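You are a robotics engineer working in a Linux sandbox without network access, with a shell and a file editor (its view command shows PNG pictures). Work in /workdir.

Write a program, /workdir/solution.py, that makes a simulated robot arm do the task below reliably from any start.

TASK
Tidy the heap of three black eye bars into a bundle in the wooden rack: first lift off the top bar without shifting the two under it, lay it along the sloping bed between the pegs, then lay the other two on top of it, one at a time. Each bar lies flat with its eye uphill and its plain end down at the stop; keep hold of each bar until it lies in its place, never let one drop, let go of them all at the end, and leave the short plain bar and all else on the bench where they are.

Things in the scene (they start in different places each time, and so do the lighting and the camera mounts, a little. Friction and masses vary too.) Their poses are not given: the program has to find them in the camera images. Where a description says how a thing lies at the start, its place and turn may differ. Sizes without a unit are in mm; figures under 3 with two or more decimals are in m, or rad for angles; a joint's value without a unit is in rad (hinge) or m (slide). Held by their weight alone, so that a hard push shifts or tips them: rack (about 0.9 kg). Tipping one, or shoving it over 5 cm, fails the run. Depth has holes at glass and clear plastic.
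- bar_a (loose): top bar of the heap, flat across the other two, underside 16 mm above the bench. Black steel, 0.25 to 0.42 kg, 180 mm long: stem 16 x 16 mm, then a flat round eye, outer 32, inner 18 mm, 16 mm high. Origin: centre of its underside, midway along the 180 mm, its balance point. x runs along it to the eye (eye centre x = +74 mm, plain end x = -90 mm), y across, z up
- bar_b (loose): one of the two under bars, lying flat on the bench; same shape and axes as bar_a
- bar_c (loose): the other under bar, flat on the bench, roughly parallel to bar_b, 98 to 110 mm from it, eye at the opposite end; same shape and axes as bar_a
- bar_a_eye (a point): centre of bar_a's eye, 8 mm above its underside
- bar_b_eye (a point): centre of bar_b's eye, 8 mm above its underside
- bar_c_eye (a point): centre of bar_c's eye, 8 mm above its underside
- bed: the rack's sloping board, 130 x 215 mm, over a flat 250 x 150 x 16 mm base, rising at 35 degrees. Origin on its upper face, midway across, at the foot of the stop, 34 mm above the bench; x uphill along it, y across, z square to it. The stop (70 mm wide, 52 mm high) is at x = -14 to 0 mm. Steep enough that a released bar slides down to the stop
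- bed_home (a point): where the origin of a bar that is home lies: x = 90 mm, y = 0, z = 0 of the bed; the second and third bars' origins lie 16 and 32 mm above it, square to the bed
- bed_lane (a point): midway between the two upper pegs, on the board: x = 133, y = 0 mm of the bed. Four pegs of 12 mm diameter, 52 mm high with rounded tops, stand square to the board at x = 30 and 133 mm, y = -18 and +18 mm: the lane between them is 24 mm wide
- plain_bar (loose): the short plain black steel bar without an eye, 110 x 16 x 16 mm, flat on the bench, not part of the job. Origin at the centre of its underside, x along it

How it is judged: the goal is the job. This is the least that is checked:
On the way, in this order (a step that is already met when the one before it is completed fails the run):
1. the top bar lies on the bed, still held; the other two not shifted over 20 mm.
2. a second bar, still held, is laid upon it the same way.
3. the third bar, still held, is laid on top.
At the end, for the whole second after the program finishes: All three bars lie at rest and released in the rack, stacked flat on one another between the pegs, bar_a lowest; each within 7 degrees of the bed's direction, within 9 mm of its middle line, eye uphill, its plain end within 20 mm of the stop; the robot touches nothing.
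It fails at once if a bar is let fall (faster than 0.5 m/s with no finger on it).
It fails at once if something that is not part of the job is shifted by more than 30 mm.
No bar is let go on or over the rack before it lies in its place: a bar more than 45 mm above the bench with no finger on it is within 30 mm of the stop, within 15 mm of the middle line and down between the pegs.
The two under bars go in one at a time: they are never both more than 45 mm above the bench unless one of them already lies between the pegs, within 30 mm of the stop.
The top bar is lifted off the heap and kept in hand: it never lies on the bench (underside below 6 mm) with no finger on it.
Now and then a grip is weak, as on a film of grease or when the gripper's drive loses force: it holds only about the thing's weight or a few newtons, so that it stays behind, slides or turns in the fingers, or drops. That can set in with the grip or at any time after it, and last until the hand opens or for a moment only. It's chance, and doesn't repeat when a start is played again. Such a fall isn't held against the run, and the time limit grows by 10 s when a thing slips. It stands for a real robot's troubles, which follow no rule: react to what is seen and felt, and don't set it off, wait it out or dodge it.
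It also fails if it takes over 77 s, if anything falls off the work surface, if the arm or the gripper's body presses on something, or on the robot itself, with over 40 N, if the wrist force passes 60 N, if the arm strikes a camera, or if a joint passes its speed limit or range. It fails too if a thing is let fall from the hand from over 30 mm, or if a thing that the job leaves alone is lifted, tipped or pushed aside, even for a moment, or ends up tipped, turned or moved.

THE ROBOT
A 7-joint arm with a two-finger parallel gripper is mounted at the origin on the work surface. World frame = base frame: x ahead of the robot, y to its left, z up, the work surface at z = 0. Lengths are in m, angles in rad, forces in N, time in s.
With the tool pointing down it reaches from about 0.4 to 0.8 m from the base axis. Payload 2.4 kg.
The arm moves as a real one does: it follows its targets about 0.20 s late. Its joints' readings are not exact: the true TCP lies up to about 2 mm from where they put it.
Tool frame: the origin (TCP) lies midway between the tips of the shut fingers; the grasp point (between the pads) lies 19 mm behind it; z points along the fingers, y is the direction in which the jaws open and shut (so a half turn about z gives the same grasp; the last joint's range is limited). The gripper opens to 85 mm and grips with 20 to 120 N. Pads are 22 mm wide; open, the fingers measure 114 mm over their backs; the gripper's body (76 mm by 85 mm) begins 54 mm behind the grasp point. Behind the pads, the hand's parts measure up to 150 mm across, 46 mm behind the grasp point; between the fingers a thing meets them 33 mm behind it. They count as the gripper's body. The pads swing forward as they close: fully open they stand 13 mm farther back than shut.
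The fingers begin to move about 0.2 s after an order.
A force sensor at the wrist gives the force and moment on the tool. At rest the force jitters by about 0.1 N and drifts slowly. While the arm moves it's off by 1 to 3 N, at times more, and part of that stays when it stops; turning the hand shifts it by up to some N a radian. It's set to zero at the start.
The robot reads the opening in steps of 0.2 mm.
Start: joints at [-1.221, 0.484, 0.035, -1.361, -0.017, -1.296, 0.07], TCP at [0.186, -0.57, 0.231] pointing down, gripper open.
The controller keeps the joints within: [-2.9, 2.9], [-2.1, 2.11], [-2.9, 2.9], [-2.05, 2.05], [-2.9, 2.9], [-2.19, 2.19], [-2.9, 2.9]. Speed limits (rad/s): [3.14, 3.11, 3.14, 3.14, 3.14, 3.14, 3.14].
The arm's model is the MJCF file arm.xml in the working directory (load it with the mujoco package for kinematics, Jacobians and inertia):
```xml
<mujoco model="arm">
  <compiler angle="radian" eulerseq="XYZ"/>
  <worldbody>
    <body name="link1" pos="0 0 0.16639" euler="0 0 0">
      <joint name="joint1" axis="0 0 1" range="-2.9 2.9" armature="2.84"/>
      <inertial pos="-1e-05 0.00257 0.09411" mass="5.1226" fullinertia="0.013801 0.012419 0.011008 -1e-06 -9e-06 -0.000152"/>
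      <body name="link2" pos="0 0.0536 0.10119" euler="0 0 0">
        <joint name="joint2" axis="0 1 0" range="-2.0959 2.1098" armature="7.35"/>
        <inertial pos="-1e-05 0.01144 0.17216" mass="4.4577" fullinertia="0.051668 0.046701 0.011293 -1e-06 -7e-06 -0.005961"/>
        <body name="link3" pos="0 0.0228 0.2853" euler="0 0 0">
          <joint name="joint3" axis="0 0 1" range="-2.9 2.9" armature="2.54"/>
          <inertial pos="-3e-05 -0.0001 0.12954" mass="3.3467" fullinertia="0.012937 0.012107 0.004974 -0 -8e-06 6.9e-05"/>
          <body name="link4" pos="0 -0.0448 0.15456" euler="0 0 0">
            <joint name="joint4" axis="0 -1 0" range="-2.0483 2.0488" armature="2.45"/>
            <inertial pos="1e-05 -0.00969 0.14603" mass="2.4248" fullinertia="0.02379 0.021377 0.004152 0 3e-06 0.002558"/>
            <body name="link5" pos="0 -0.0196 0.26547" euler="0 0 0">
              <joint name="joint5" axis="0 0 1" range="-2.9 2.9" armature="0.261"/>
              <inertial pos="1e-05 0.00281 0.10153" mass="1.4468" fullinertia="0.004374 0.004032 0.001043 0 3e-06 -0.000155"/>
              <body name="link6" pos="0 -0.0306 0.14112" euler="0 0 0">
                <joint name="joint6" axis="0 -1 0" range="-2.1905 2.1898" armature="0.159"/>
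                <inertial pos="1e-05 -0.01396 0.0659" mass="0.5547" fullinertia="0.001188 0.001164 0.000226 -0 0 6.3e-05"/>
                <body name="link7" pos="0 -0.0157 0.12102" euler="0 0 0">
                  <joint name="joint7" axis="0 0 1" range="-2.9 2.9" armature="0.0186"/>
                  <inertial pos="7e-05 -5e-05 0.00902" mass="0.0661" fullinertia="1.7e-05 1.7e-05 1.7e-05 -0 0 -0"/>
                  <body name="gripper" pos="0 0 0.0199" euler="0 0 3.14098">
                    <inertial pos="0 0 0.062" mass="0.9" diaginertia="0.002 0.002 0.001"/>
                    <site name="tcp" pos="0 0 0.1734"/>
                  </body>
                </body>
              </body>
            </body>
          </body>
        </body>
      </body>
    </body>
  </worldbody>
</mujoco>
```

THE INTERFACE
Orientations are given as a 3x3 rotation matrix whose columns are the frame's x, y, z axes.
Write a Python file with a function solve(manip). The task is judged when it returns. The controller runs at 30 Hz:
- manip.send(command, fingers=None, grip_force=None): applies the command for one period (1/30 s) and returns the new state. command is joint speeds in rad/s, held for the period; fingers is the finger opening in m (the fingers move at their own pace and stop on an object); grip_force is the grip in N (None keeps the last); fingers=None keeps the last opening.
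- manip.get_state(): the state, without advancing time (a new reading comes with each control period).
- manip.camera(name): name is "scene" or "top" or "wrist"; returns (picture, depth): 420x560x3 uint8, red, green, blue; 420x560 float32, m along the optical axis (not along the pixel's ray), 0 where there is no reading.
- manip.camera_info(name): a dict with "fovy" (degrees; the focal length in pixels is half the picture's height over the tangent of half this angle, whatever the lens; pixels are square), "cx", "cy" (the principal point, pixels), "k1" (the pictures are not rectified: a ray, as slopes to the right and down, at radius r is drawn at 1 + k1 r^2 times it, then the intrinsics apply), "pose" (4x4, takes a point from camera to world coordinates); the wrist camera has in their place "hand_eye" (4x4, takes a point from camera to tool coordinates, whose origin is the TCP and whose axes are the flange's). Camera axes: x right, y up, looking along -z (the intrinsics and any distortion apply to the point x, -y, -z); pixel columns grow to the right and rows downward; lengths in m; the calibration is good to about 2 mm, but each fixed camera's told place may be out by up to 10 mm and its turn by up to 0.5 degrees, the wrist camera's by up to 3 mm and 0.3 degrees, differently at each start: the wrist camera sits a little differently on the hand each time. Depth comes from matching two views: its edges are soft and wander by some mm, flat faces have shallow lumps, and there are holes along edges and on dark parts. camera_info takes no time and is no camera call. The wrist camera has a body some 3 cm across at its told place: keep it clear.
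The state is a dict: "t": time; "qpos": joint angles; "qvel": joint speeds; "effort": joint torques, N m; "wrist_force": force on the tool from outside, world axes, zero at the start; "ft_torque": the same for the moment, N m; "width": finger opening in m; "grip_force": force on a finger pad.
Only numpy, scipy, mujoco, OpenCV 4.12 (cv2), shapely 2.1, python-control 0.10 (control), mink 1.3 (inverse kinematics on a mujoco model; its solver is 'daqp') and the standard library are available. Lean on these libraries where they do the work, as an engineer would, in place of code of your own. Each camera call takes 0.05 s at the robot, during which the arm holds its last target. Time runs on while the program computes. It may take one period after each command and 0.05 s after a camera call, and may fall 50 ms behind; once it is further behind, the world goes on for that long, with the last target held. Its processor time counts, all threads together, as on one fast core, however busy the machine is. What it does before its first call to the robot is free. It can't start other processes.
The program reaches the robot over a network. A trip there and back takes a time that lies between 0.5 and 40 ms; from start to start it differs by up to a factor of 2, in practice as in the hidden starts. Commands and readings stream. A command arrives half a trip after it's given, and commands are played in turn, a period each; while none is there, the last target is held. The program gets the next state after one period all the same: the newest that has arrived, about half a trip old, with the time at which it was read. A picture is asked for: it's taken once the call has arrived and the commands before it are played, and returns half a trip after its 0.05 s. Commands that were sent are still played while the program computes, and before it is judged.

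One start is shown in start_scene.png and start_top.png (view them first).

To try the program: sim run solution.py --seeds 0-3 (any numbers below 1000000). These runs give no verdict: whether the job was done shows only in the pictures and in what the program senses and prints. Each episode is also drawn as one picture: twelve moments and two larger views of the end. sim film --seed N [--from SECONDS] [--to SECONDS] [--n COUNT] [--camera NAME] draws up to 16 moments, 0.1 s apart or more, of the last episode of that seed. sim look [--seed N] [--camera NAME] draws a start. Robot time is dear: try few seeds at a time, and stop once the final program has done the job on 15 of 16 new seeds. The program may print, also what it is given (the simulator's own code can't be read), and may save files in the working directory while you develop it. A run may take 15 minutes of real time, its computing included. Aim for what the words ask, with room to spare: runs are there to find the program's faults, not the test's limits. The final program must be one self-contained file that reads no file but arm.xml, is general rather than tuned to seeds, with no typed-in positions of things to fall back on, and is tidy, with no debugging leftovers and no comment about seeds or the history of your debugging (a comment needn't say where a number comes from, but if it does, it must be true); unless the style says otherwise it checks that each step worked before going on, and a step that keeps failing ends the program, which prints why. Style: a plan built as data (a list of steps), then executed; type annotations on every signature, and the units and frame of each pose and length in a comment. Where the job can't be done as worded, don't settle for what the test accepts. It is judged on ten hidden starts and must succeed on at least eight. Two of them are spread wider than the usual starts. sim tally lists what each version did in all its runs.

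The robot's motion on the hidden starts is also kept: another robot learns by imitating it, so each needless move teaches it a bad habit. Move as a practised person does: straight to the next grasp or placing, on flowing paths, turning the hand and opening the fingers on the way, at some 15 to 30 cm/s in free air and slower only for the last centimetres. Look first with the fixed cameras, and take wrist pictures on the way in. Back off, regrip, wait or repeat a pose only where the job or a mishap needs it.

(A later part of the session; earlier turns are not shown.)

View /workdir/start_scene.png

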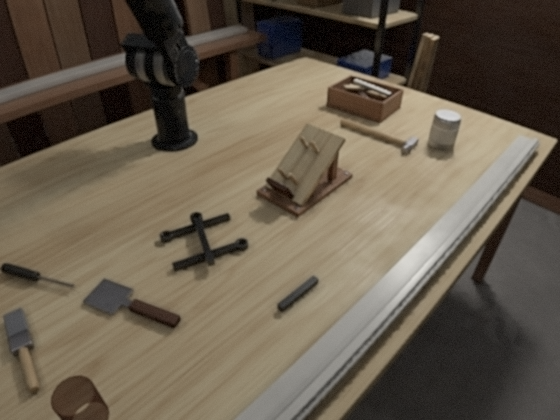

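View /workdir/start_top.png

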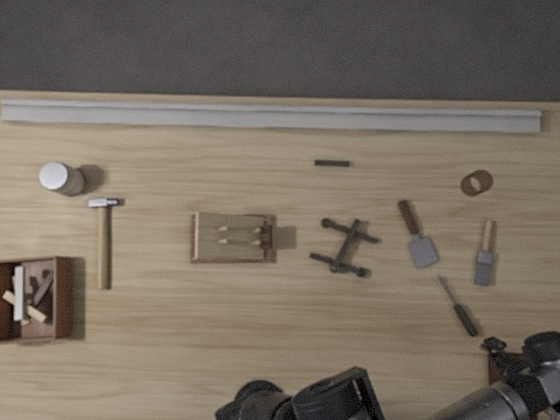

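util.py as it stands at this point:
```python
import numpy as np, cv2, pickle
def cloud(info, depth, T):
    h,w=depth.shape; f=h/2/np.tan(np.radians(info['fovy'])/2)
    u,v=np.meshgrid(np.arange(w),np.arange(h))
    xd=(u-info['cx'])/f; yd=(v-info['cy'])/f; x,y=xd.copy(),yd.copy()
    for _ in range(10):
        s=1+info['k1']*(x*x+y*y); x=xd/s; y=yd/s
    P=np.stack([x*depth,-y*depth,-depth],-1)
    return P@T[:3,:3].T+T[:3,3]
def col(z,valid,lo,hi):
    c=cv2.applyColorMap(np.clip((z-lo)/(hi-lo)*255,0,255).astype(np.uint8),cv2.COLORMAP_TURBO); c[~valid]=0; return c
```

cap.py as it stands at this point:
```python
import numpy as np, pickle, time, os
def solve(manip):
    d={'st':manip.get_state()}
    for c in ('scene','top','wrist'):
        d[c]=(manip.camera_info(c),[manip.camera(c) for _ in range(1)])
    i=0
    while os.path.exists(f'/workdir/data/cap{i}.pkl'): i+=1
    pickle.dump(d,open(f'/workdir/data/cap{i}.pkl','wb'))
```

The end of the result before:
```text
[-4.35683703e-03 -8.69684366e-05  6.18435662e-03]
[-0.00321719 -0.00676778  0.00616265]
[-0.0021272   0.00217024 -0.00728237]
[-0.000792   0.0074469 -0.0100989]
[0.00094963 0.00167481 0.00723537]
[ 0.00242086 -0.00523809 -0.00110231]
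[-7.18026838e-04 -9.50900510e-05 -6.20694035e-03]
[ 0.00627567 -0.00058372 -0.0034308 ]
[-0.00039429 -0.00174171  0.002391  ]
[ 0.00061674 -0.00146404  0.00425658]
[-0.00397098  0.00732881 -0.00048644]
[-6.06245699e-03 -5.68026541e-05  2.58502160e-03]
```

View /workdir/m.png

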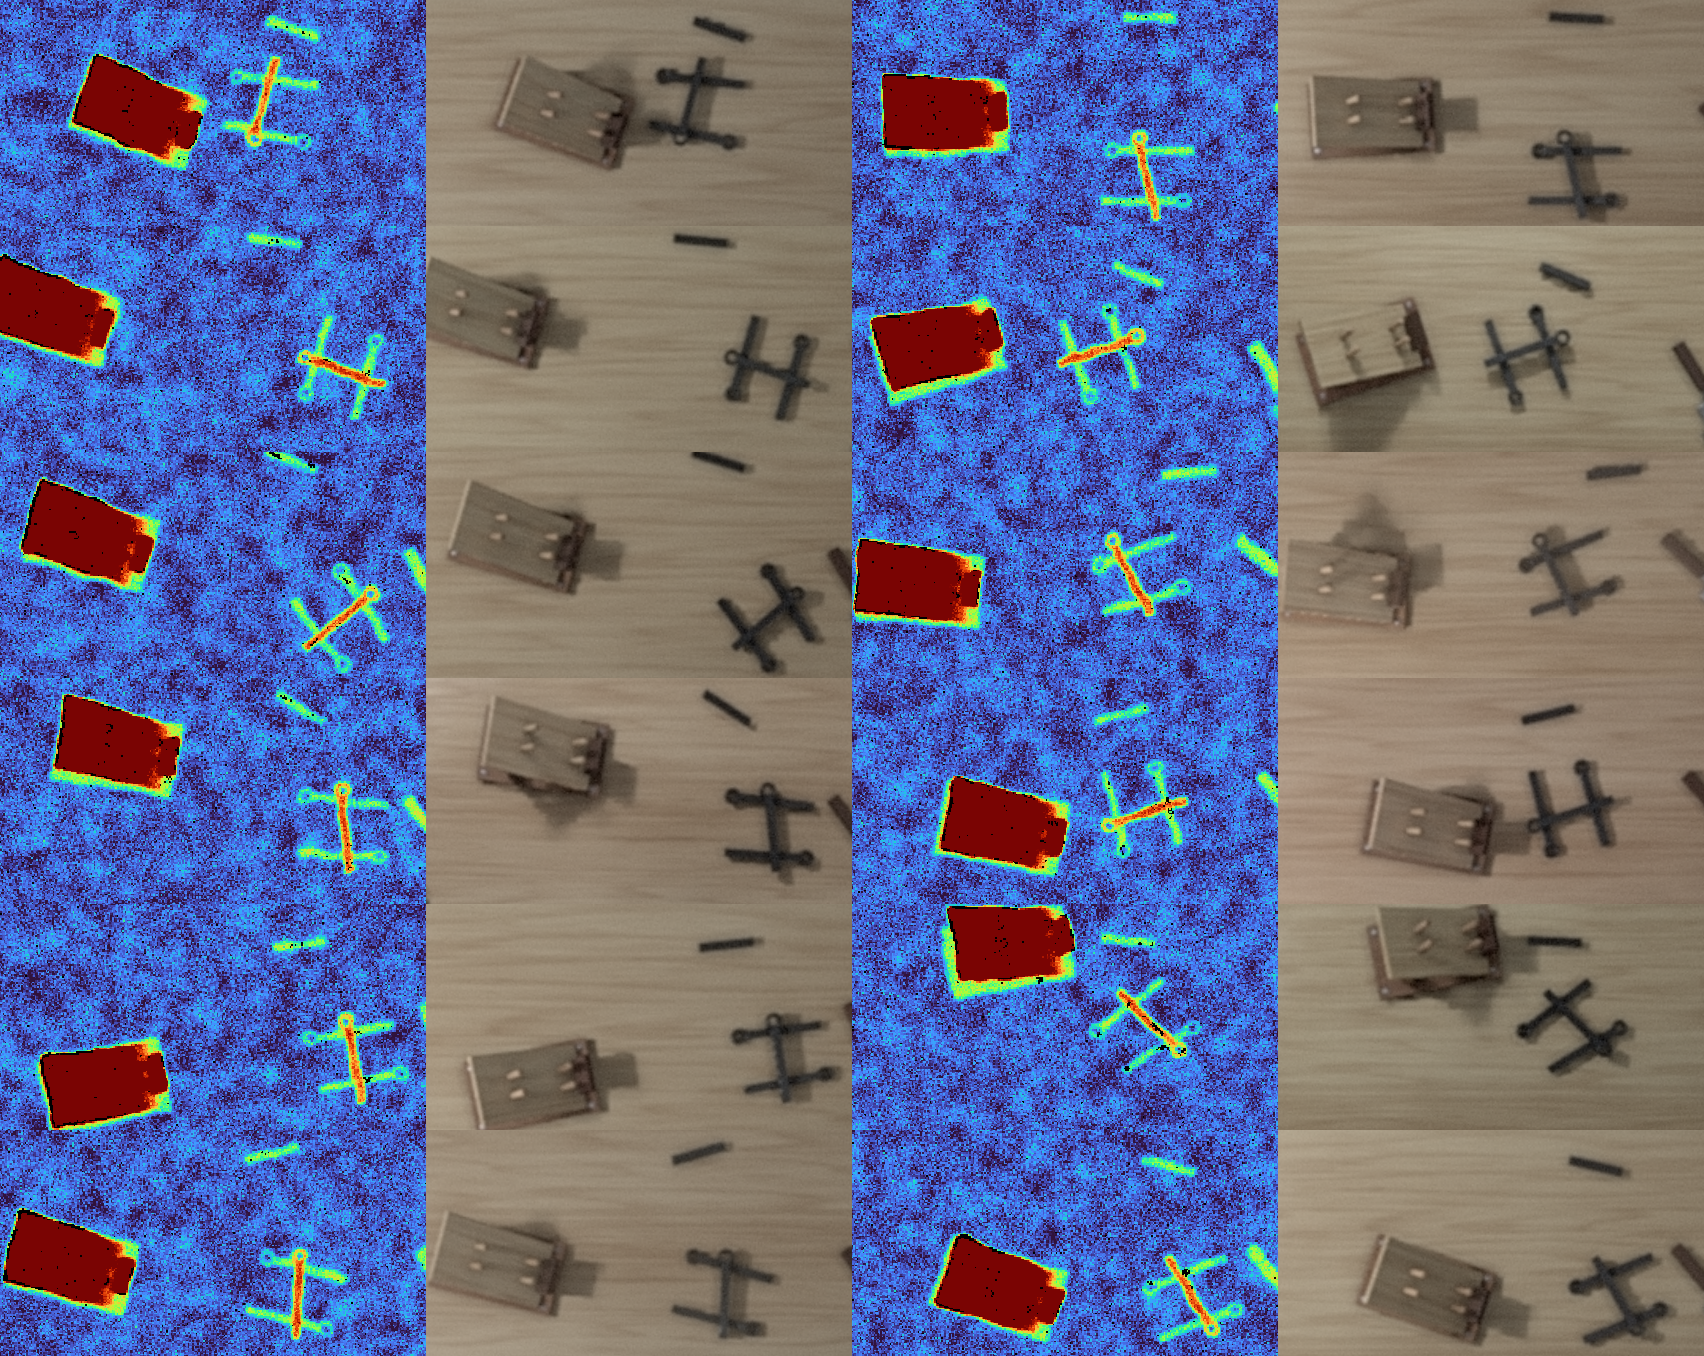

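```bash
cd /workdir; cat > solution.py <<'E'
"""Stack three eye bars from a heap in the sloping rack."""
from __future__ import annotations

from dataclasses import dataclass, field
from typing import Any, Callable

import cv2
import mink
import mujoco
import numpy as np
from scipy.optimize import least_squares
from scipy.spatial.transform import Rotation

Array = np.ndarray
Shape = Callable[[Array], Array]

DT = 1 / 30
BAR = 0.016
HALF = 0.090
EYE_X = 0.074
SLOPE = np.radians(35)
BED_Z = 0.034
PEG_TOP = 0.052
TIP_GAP = 0.0035
OPENING = 0.045
GRIP = 80.0
DOWN = np.diag([1.0, -1.0, -1.0])


class Failure(Exception):
    pass


def frame(rot: Array, pos: Any) -> Array:
    pose = np.eye(4)
    pose[:3, :3], pose[:3, 3] = rot, pos
    return pose


def shift(x: float, y: float, z: float) -> Array:
    return frame(np.eye(3), (x, y, z))


def turn(vector: Any) -> Array:
    return Rotation.from_rotvec(vector).as_matrix()


def apply(pose: Array, points: Array) -> Array:
    return points @ pose[:3, :3].T + pose[:3, 3]


def local(pose: Array, points: Array) -> Array:
    return (points - pose[:3, 3]) @ pose[:3, :3]


def wrap(angle: float) -> float:
    return (angle + np.pi) % (2 * np.pi) - np.pi


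def extrude(*gaps: Array) -> Array:
    gap = np.stack(gaps)
    return np.sqrt((np.maximum(gap, 0) ** 2).sum(0)) + np.minimum(gap.max(0), 0)


def bar_shape(p: Array) -> Array:
    x, y, z = p.T
    stem = extrude(np.abs(x + 0.0135) - 0.0765, np.abs(y) - BAR / 2)
    ring = np.abs(np.hypot(x - EYE_X, y) - 0.0125) - 0.0035
    return extrude(np.minimum(stem, ring), np.abs(z - BAR / 2) - BAR / 2)


def rack_shape(p: Array) -> Array:
    x, y, z = p[:, 0], np.abs(p[:, 1]), p[:, 2]
    board = extrude(np.abs(x - 0.0935) - 0.1075, y - 0.065, np.abs(z + 0.006) - 0.006)
    stop = extrude(np.abs(x + 0.007) - 0.007, y - 0.035, np.abs(z - 0.026) - 0.026)
    along = np.minimum(np.abs(x - 0.030), np.abs(x - 0.133))
    pegs = np.sqrt(along ** 2 + (y - 0.018) ** 2 + (z - np.clip(z, 0, 0.046)) ** 2) - 0.006
    return np.minimum(np.minimum(board, stop), pegs)


def fit(shape: Shape, pose: Array, points: Array, free: tuple[int, ...], scale: float) -> Array:
    def moved(step: Array) -> Array:
        twist = np.zeros(6)
        twist[list(free)] = step
        return frame(turn(twist[3:] * 10) @ pose[:3, :3], pose[:3, 3] + twist[:3])

    def residual(step: Array) -> Array:
        return shape(local(moved(step), points))

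    found = least_squares(residual, np.zeros(len(free)), loss="cauchy", f_scale=scale, x_scale=0.01,
                          ftol=1e-3, max_nfev=15)
    return moved(found.x)


def thin(points: Array, count: int) -> Array:
    return points[::len(points) // count + 1]


class Lens:
    def __init__(self, info: dict[str, Any]) -> None:
        focal = 210 / np.tan(np.radians(info["fovy"]) / 2)
        u, v = np.meshgrid((np.arange(560) - info["cx"]) / focal, (np.arange(420) - info["cy"]) / focal)
        stretch = np.ones_like(u)
        for _ in range(6):
            stretch = 1 + info["k1"] * (u * u + v * v) / stretch ** 2
        self.rays = np.stack([u / stretch, -v / stretch, -np.ones_like(u)], -1).astype(np.float32)
        self.mount = info["pose"] if "pose" in info else info["hand_eye"]

    def points(self, depth: Array, tool: Array, stride: int) -> Array:
        depth = depth[::stride, ::stride]
        seen = depth > 0
        return apply(tool @ self.mount, self.rays[::stride, ::stride][seen] * depth[seen][:, None])


def levelled(points: Array) -> Array:
    low = thin(points[np.abs(points[:, 2]) < 0.03], 4000)
    basis = np.c_[low[:, :2], np.ones(len(low))]
    plane = np.array([0, 0, np.median(low[:, 2])])
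    for band in (0.008, 0.005, 0.004):
        near = np.abs(basis @ plane - low[:, 2]) < band
        plane = np.linalg.lstsq(basis[near], low[near, 2], rcond=None)[0]
    out = points.copy()
    out[:, 2] -= points[:, :2] @ plane[:2] + plane[2]
    return out


CELL = 0.004
CORNER = np.array([0.2, -0.7])
GRID = (175, 350)


def cells(points: Array) -> tuple[Array, Array]:
    index = np.round((points[:, :2] - CORNER) / CELL).astype(int)
    inside = ((index >= 0) & (index < GRID)).all(1)
    return np.ravel_multi_index(index[inside].T, GRID), inside


def height_map(points: Array) -> Array:
    index, inside = cells(points)
    size = GRID[0] * GRID[1]
    total = np.bincount(index, points[inside, 2], size).reshape(GRID)
    count = np.bincount(index, minlength=size).reshape(GRID).astype(float)
    filled = cv2.GaussianBlur(total, (5, 5), 1) / (cv2.GaussianBlur(count, (5, 5), 1) + 1e-9)
    return np.where(count > 0, total / np.maximum(count, 1), filled).astype(np.float32)


def find_rack(points: Array, heights: Array) -> Array:
    count, labels, stats, _ = cv2.connectedComponentsWithStats(((heights > 0.05) & (heights < 0.17)).astype(np.uint8))
    index, inside = cells(points)
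    points, label = points[inside], labels.ravel()[index]
    best, most = None, 600
    for k in np.flatnonzero(stats[1:, cv2.CC_STAT_AREA] * CELL ** 2 > 0.008) + 1:
        patch = points[(label == k) & (points[:, 2] > 0.04)]
        basis = np.c_[patch[:, :2], np.ones(len(patch))]
        near = np.ones(len(patch), bool)
        for band in (0.02, 0.01, 0.006, 0.005):
            plane = np.linalg.lstsq(basis[near], patch[near, 2], rcond=None)[0]
            near = np.abs(basis @ plane - patch[:, 2]) < band
        if abs(np.arctan(np.hypot(*plane[:2])) - SLOPE) > 0.12 or near.sum() < most:
            continue
        axes = Rotation.from_euler("ZY", [np.arctan2(plane[1], plane[0]), -SLOPE]).as_matrix()
        middle = patch[near].mean(0)
        bed = frame(axes, middle - axes[:, 0] * (middle[2] - BED_Z) / np.sin(SLOPE))
        best, most = fit(rack_shape, bed, thin(patch, 1500), (0, 1, 5), 0.003), near.sum()
    if best is None:
        raise Failure("no rack in the top picture")
    return best


def bar_templates() -> list[tuple[float, Array]]:
    span = np.arange(-26, 27) * CELL
    x, y = np.meshgrid(span, span, indexing="ij")
    points = np.c_[x.ravel(), y.ravel(), np.full(x.size, BAR / 2)]
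    out = []
    for yaw in np.radians(np.arange(0, 360, 6)):
        gap = bar_shape(points @ turn((0, 0, yaw))).reshape(x.shape)
        body = np.clip(0.5 - gap / CELL, 0, 1)
        rim = (gap > 0.003) & (gap < 0.012)
        out.append((yaw, (body / body.sum() - rim / rim.sum()).astype(np.float32)))
    return out


TEMPLATES = bar_templates()


def match_bar(evidence: Array, corner: Array, z: float) -> tuple[float, Array]:
    best = (-np.inf, np.eye(4))
    for yaw, template in TEMPLATES:
        _, score, _, (j, i) = cv2.minMaxLoc(cv2.filter2D(evidence, -1, template, borderType=cv2.BORDER_CONSTANT))
        if score > best[0]:
            best = score, frame(turn((0, 0, yaw)), (*(corner + CELL * np.array([i, j])), z))
    return best


def find_heap(points: Array, heights: Array) -> list[Array]:
    upper = np.exp(-((heights - 2 * BAR) / 0.009) ** 2)
    score, top = match_bar(upper, CORNER, BAR)
    scores = [score]
    low = np.maximum(np.round((top[:2, 3] - CORNER) / CELL).astype(int) - 40, 0)
    corner = CORNER + low * CELL
    window = heights[low[0]:low[0] + 81, low[1]:low[1] + 81]
    lower = np.clip(window / BAR, 0, 1)
    i, j = np.indices(window.shape)
    bars = [top]
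    for _ in range(2):
        grid = np.c_[corner[0] + CELL * i.ravel(), corner[1] + CELL * j.ravel(), np.full(i.size, bars[-1][2, 3] + BAR / 2)]
        lower[bar_shape(local(bars[-1], grid)).reshape(window.shape) < 0.006] = 0.2
        score, bar = match_bar(lower, corner, 0.0)
        scores.append(score)
        bars.append(bar)
    print('heap scores', np.round(scores, 2))
    return bars


def refine_bar(points: Array, bar: Array, others: list[Array], reach: float) -> Array:
    points = points[(points[:, 2] > bar[2, 3] + 0.005) & (np.linalg.norm(points - bar[:3, 3], axis=1) < 0.13)]
    for band, scale in ((reach, 0.004), (0.005, 0.001)):
        gap = bar_shape(local(bar, points))
        own = gap < band
        for other in others:
            own &= bar_shape(local(other, points)) > np.minimum(gap, 0.004)
        bar = fit(bar_shape, bar, thin(points[own], 1200), (0, 1, 2, 5), scale)
    return bar


def refine_rack(points: Array, bed: Array, reach: float) -> Array:
    p = local(bed, points)
    points = points[(np.abs(p[:, 0] - 0.095) < 0.14) & (np.abs(p[:, 1]) < 0.09) & (p[:, 2] > -0.02) & (p[:, 2] < 0.068)
                    & (points[:, 2] > 0.03)]
    for band, scale in ((reach, 0.003), (0.004, 0.001)):
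        p = local(bed, points)
        near = rack_shape(p) < band
        flat = (np.abs(p[:, 2]) < 0.008) & (np.abs(p[:, 1]) < 0.055)
        bed = fit(rack_shape, bed, np.r_[thin(points[near & flat], 400), thin(points[near & ~flat], 1200)], (0, 1, 2, 5), scale)
    return bed


def coordinates(pose: Array) -> Array:
    axis = np.cross([0, 0, -1.0], pose[:3, 2])
    sine = np.linalg.norm(axis)
    lean = axis * np.arctan2(sine, -pose[2, 2]) / max(sine, 1e-9)
    ahead = turn(-lean) @ pose[:3, 0]
    bearing = np.arctan2(pose[1, 3], pose[0, 3])
    return np.r_[pose[:3, 3], lean[:2], bearing + wrap(np.arctan2(ahead[1], ahead[0]) - bearing)]


def pose_at(c: Array) -> Array:
    return frame(turn((c[3], c[4], 0)) @ turn((0, 0, c[5])) @ DOWN, c[:3])


@dataclass
class Stroke:
    change: Array
    start: float
    duration: float

    def done(self, clock: float) -> Array:
        s = min(max((clock - self.start) / self.duration, 0.0), 1.0)
        return self.change * s * s * (3 - 2 * s)


class Arm:
    def __init__(self, manip: Any) -> None:
        self.model = mujoco.MjModel.from_xml_path("arm.xml")
        self.target = mink.Configuration(self.model)
        self.measured = mink.Configuration(self.model)
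        self.hand = mink.FrameTask("tcp", "site", position_cost=1.0, orientation_cost=0.3, lm_damping=1e-3)
        self.posture = mink.PostureTask(self.model, cost=[0, 0, 0.02, 0, 0, 0, 0], gain=0.1)
        self.posture.set_target(np.zeros(7))
        self.limits = [mink.ConfigurationLimit(self.model, min_distance_from_limits=0.05),
                       mink.VelocityLimit(self.model, {f"joint{k + 1}": 2.6 for k in range(7)})]
        self.manip = manip
        self.state = manip.get_state()
        self.target.update(self.state["qpos"])
        self.base = self.goal = coordinates(self.tool())
        self.strokes: list[Stroke] = []
        self.clock = 0.0
        self.fingers = 0.085

    def tool(self, age: float = 0.0) -> Array:
        self.measured.update(self.state["qpos"] - age * self.state["qvel"])
        return self.measured.get_transform_frame_to_world("tcp", "site").as_matrix()

    def aim(self) -> Array:
        return self.base + sum(s.done(self.clock) for s in self.strokes)

    def stroke(self, goal: Array, duration: float, start: float | None = None) -> float:
        start = self.clock if start is None else max(start, self.clock)
        self.strokes.append(Stroke(goal - self.goal, start, duration))
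        self.goal = goal
        return start + duration

    def halt(self, at: Array) -> None:
        self.base = self.goal = at
        self.strokes = []

    def tick(self) -> None:
        self.clock += DT
        self.hand.set_target(mink.SE3.from_matrix(pose_at(self.aim())))
        speed = mink.solve_ik(self.target, [self.hand, self.posture], DT, "daqp", damping=1e-5, limits=self.limits)
        self.target.integrate_inplace(speed, DT)
        self.state = self.manip.send(speed, fingers=self.fingers, grip_force=GRIP)

    def run(self, until: float) -> None:
        while self.clock < until:
            self.tick()


def travel_time(a: Array, b: Array) -> float:
    return max(0.6, np.linalg.norm(b[:3] - a[:3]) / 0.2, abs(b[5] - a[5]) / 1.3, np.linalg.norm(b[3:5] - a[3:5]) / 0.6)


def solve(manip: Any) -> None:
    arm = Arm(manip)
    top, wrist = Lens(manip.camera_info("top")), Lens(manip.camera_info("wrist"))
    points = top.points(manip.camera("top")[1], np.eye(4), 1)
    points = levelled(points[cells(points)[1]])
    heights = height_map(points)
    bed = find_rack(points, heights)
    bars = find_heap(points, heights)

    def look() -> Array:
        depth = manip.camera("wrist")[1]
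        arm.state = manip.get_state()
        return wrist.points(depth, arm.tool(0.03), 2)

    up = np.array([0, 0, 1.0, 0, 0, 0])
    for layer in range(3):
        bar = bars[layer]
        options = []
        for yaw in (0, np.pi):
            hold = frame(turn((0, 0, yaw)) @ DOWN, (0, 0, TIP_GAP))
            g, p = coordinates(bar @ hold), coordinates(bed @ shift(HALF, 0, 0) @ hold)
            cost = abs(g[5] - arm.goal[5]) + abs(p[5] - g[5]) + 10 * (abs(g[5] - np.arctan2(g[1], g[0])) > 2.6)
            options.append((cost, yaw, hold))
        hold = min(options)[2]
        g = coordinates(bar @ hold)
        arm.fingers = OPENING
        end = arm.stroke(g + 0.13 * up, travel_time(arm.goal, g + 0.13 * up), arm.clock + (0.3 if layer else 0))
        down = arm.stroke(g, 1.3, end - 0.4)
        arm.run(end + 0.15)
        pts = levelled(look())
        new = refine_bar(pts, bar, [b for k, b in enumerate(bars) if k > layer], 0.022)
        print('bar', layer, np.round((new - bar)[:3, 3] * 1e3, 1), np.round(new[2, 3] * 1e3, 1))
        if layer == 0:
            offset = shift(*(new - bar)[:2, 3], 0)
            bars = [offset @ b for b in bars]
            bed = offset @ bed
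        new[2, 3] = bar[2, 3]
        g = coordinates(new @ hold)
        arm.stroke(g, 0.5)
        arm.run(down)
        arm.fingers = 0.0
        arm.run(arm.clock + 0.8)
        look()
        print('width', arm.state['width'], arm.state['grip_force'], np.round((arm.tool()[:3, 3] - g[:3]) * 1e3, 1))
        via = coordinates(bed @ shift(HALF + 0.004, 0, 0.105) @ hold)
        t0 = arm.clock
        arm.stroke(g + (via[2] - g[2]) * up, 1.1)
        end = arm.stroke(via, travel_time(arm.goal, via), t0 + 0.4)
        arm.run(end + 0.5)
        new = refine_rack(look(), bed, 0.015)
        print('bed', np.round((new - bed)[:3, 3] * 1e3, 1), np.round(new[2, 3] * 1e3, 1))
        bed = new
        arm.run(arm.stroke(coordinates(bed @ shift(HALF + 0.004, 0, 0.065) @ hold), 0.6) + 0.4)
        new = refine_rack(look(), bed, 0.006)
        print('bed', np.round((new - bed)[:3, 3] * 1e3, 1), np.round(new[2, 3] * 1e3, 1))
        bed = new
        arm.run(arm.stroke(coordinates(bed @ shift(HALF + 0.004, 0, layer * BAR + 0.007) @ hold), 0.9) + 0.3)
        f0 = arm.state['wrist_force']
        for _ in range(50):
            arm.halt(arm.goal - np.r_[bed[:3, 2], 0, 0, 0] * 0.008 * DT)
            arm.tick()
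            if (arm.state['wrist_force'] - f0) @ bed[:3, 2] > 2.5:
                break
        print('contact', np.round(local(bed, (arm.tool() @ np.linalg.inv(hold))[:3, 3]) * 1e3, 1))
        arm.run(arm.clock + 0.4)
        look()
        arm.fingers = OPENING
        arm.run(arm.clock + 0.5)
        arm.stroke(coordinates(bed @ shift(HALF, 0, 0.10) @ hold), 0.8)
        arm.run(arm.clock + 0.3)
    arm.run(arm.clock + 1)
    look()
E
cat > dev.py <<'E'
import pickle, os, sys, numpy as np, types
src=open('/workdir/solution.py').read()
mod=types.ModuleType('sol'); sys.modules['sol']=mod; exec(compile(src,'solution.py','exec'),mod.__dict__)
class Rec:
    def __init__(s,m): s.m=m; s.log=[]; s.pics=[]
    def send(s,c,fingers=None,grip_force=None):
        st=s.m.send(c,fingers=fingers,grip_force=grip_force); s.log.append((np.array(c),fingers,st)); return st
    def get_state(s): return s.m.get_state()
    def camera_info(s,n): return s.m.camera_info(n)
    def camera(s,n):
        a=s.m.get_state(); r=s.m.camera(n); s.pics.append((n,r,a,s.m.get_state(),len(s.log))); return r
def solve(manip):
    r=Rec(manip)
    try: mod.solve(r)
    finally:
        i=0
        while os.path.exists(f'/workdir/data/run{i}.pkl'): i+=1
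        print('saved',i)
        pickle.dump(dict(log=r.log,pics=r.pics,info={n:manip.camera_info(n) for n in ('top','scene','wrist')}),open(f'/workdir/data/run{i}.pkl','wb'))
E
cat > t2.py <<'E'
from solution import *
from util import col
import pickle,time
ims=[]
for i in range(12):
    d=pickle.load(open(f'data/cap{i}.pkl','rb')); info,fr=d['top']; rgb,dep=fr[0]
    L=Lens(info); t=time.process_time()
    p=L.points(dep,np.eye(4),1); p=levelled(p[cells(p)[1]]); H=height_map(p); t1=time.process_time(); bed=find_rack(p,H); t2=time.process_time(); bars=find_heap(p,H)
    print(t1-t,t2-t1,time.process_time()-t2,bed[:3,3])
    im=cv2.resize(col(H,H>-1,-.005,.06),None,fx=2,fy=2,interpolation=0)
    px=lambda q:tuple(int(v) for v in (((q[:2]-CORNER)/CELL+.5)*2)[::-1])
    for b in bars: cv2.line(im,px(apply(b,np.array([-.09,0,0]))),px(apply(b,np.array([.074,0,0]))),(0,0,0),1); cv2.circle(im,px(apply(b,np.array([.074,0,0]))),5,(255,255,255))
    cv2.polylines(im,[np.array([px(apply(bed,np.array(q))) for q in ([0,.065,0],[.201,.065,0],[.201,-.065,0],[0,-.065,0])])],True,(255,255,255))
    ims.append(im[:,100:620])
cv2.imwrite('m.png',np.vstack([np.hstack(ims[i:i+3]) for i in range(0,12,3)]))
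E
OMP_NUM_THREADS=1 python t2.py
```

View /workdir/m.png

```text
heap scores [0.55 0.54 0.5 ]
0.060866014999999996 0.0346221470000001 0.4803315880000001 [0.54427404 0.04189264 0.034     ]
heap scores [0.59 0.53 0.52]
0.06862143099999995 0.0327508110000001 0.4649759520000001 [0.57271992 0.12627933 0.034     ]
heap scores [0.63 0.52 0.51]
0.052901636999999724 0.02991607800000029 0.4241558959999998 [0.60004532 0.21364893 0.034     ]
heap scores [0.64 0.53 0.51]
0.05916991200000021 0.03465329100000014 0.40564163099999995 [0.58544659 0.14427143 0.034     ]
heap scores [0.59 0.5  0.48]
0.05229056700000001 0.033906249999999805 0.6351833139999998 [0.59923586 0.1317074  0.034     ]
heap scores [0.6  0.56 0.5 ]
0.08858659800000002 0.04281396800000081 0.5580409869999992 [0.52421619 0.17888655 0.034     ]
heap scores [0.63 0.45 0.45]
0.07413465600000002 0.03645053300000001 0.5924081260000005 [0.64428668 0.08086459 0.034     ]
heap scores [0.6  0.54 0.49]
0.07980893100000053 0.04522863999999949 0.45714861700000053 [0.4829476  0.01444875 0.034     ]
heap scores [0.57 0.52 0.48]
0.059818883000000156 0.044352970999999464 0.44912210900000016 [0.45363655 0.10453445 0.034     ]
heap scores [0.54 0.51 0.4 ]
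0.056181640000000144 0.03507597000000029 0.4657636649999999 [0.72170729 0.00264334 0.034     ]
heap scores [0.63 0.53 0.49]
0.08366935499999961 0.04397345700000077 0.48902237300000007 [0.51295491 0.17079061 0.034     ]
heap scores [0.59 0.49 0.46]
0.058178511000001265 0.036361182999998576 0.4057390500000011 [0.45677676 0.02149708 0.034     ]
```

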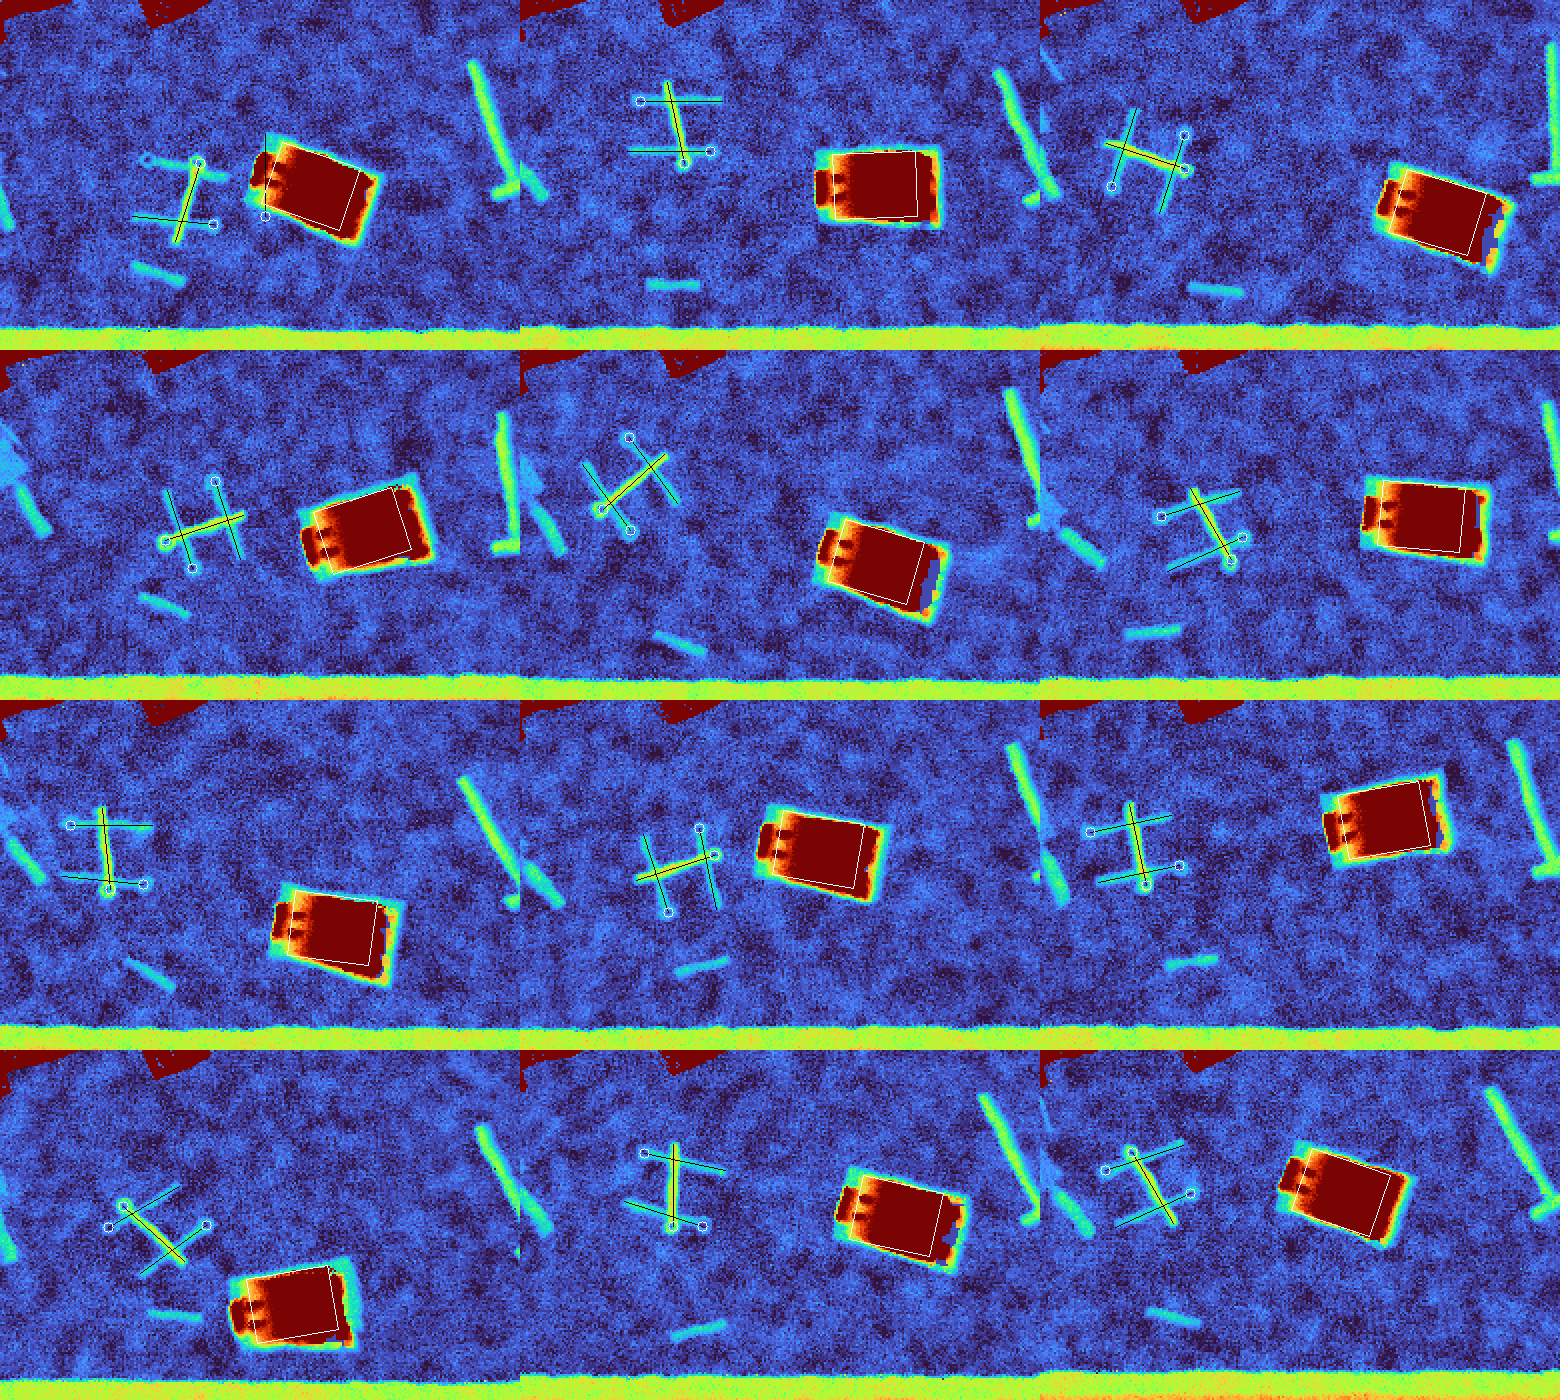

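```bash
cd /workdir; python - <<'E'
s=open('solution.py').read()
s=s.replace("""    bars = find_heap(points, heights)
""","""    p = local(bed, points)
    q = (points - bed[:3, 3]) @ turn((0, 0, np.arctan2(bed[1, 0], bed[0, 0])))
    bars = find_heap(points, height_map(points[(np.abs(q[:, 0] - 0.075) > 0.14) | (np.abs(q[:, 1]) > 0.09)]))
""")
open('solution.py','w').write(s)
E
sim run dev.py --seeds 1-1; ls pics
```

```text
seed 1: ran (36.33 s, 0.2 s of it while the program computed)
  peaks (forces smoothed over 0.04 s; joint_speed as a share of its limit): {'wrist_N': 18.54, 'joint_speed': 0.62}
  printed:
    heap scores [0.67 0.51 0.44]
    bar 0 [ 8.1 -8.9 -0.1] 15.9
    width 0.013552 80.72292566299438 [ 0.9 -0.3  1.8]
    bed [-6.9 -7.1  0.1] 34.1
    bed [-0.3  0.2  0.3] 34.4
    contact [94.2 -0.6  1.3]
    bar 1 [-5.5 -3.7 -0. ] -0.0
    width 0.013552 80.95080971717834 [ 1.2 -0.3  1.7]
    bed [6.3 2.4 0.2] 34.6
    bed [-0.2 -0.1 -0. ] 34.6
    contact [94.4 -0.4 17.3]
    bar 2 [ -1.8 -10.2  -0. ] -0.0
    width 0.013552 81.30835890769958 [ 1.1 -0.1  1.8]
    bed [0.2 0.2 0. ] 34.6
    bed [-0.4 -0.2  0. ] 34.6
    contact [94.3 -0.5 33.4]
    saved 0
seed 1 drawn, picture: /workdir/pics/film_13_1.png
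1 run
film_13_1.png
look_1.png
look_2.png
look_3.png
look_4.png
look_5.png
look_6.png
```

View /workdir/pics/film_13_1.png

```bash
cd /workdir; cat > v.py <<'E'
import sys
from util import *
d=pickle.load(open(f'data/run{sys.argv[1]}.pkl','rb'))
sel=[int(a) for a in sys.argv[2:]] or range(len(d['pics']))
ims=[]
for k in sel:
    n,(rgb,dep),a,b,i=d['pics'][k]; print(k,n,round(a['t'],3),round(b['t'],3))
    lo,hi={'wrist':(.1,.35),'top':(1.2,1.45),'scene':(.7,1.4)}[n]
    ims.append(np.hstack([rgb[...,::-1],col(dep,dep>0,lo,hi)]))
if len(ims)%2: ims.append(ims[0]*0)
im=np.vstack([np.hstack(ims[i:i+2]) for i in range(0,len(ims),2)])
cv2.imwrite('m.png',cv2.resize(im,None,fx=.85,fy=.85,interpolation=cv2.INTER_AREA))
E
python v.py 0 1 2 3 5 8 10 13 16
```

View /workdir/m.png

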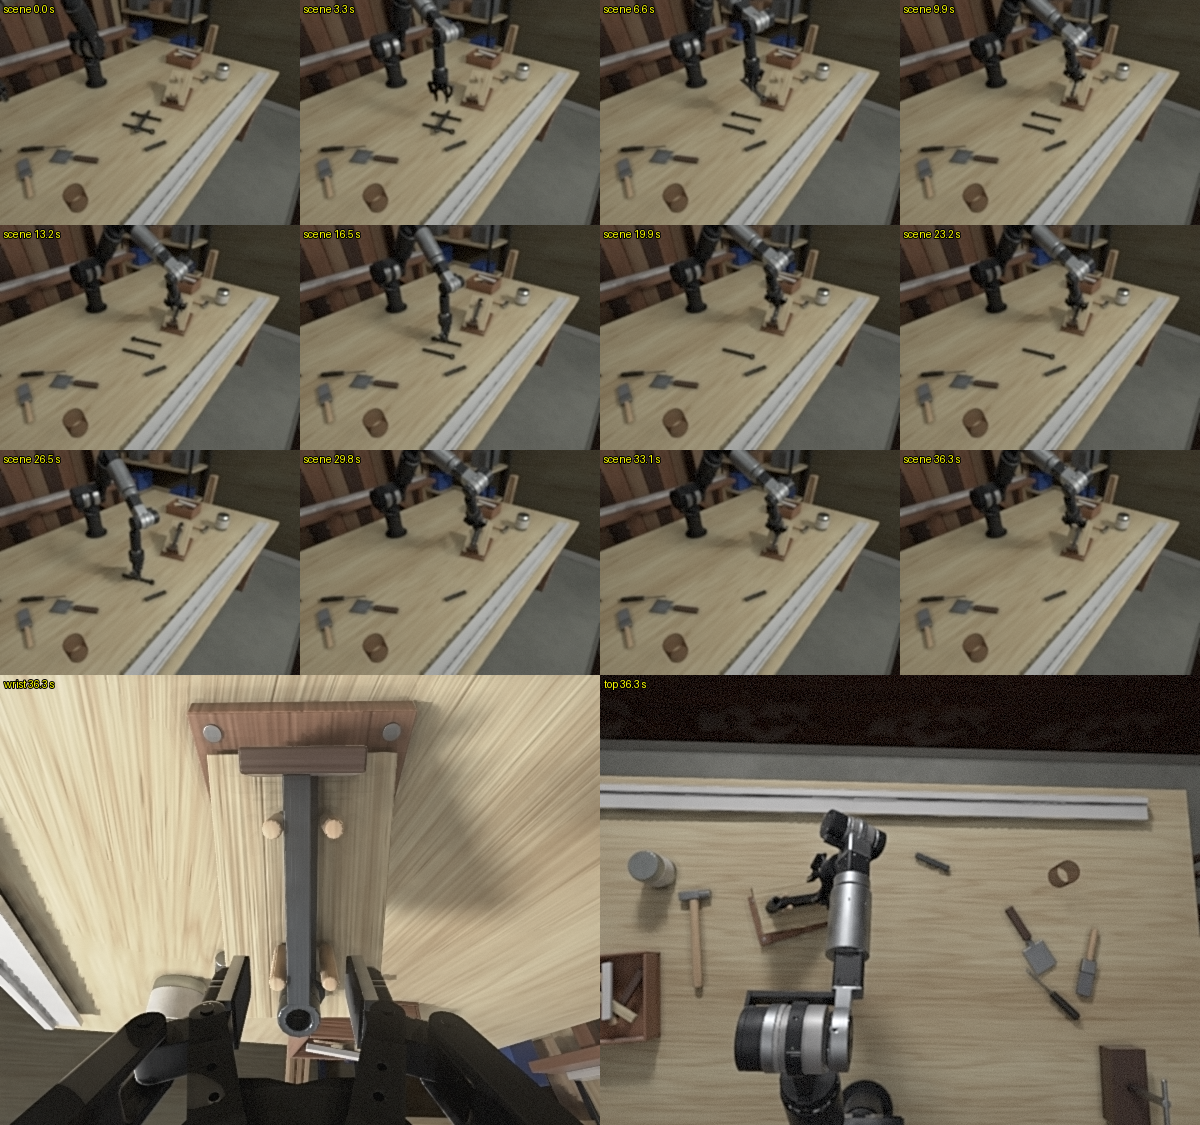

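```text
1 wrist 3.45 3.5
2 wrist 5.067 5.117
3 wrist 8.45 8.5
5 wrist 12.283 12.333
8 wrist 18.742 18.792
10 wrist 22.442 22.492
13 wrist 29.325 29.375
16 wrist 34.975 35.025
```

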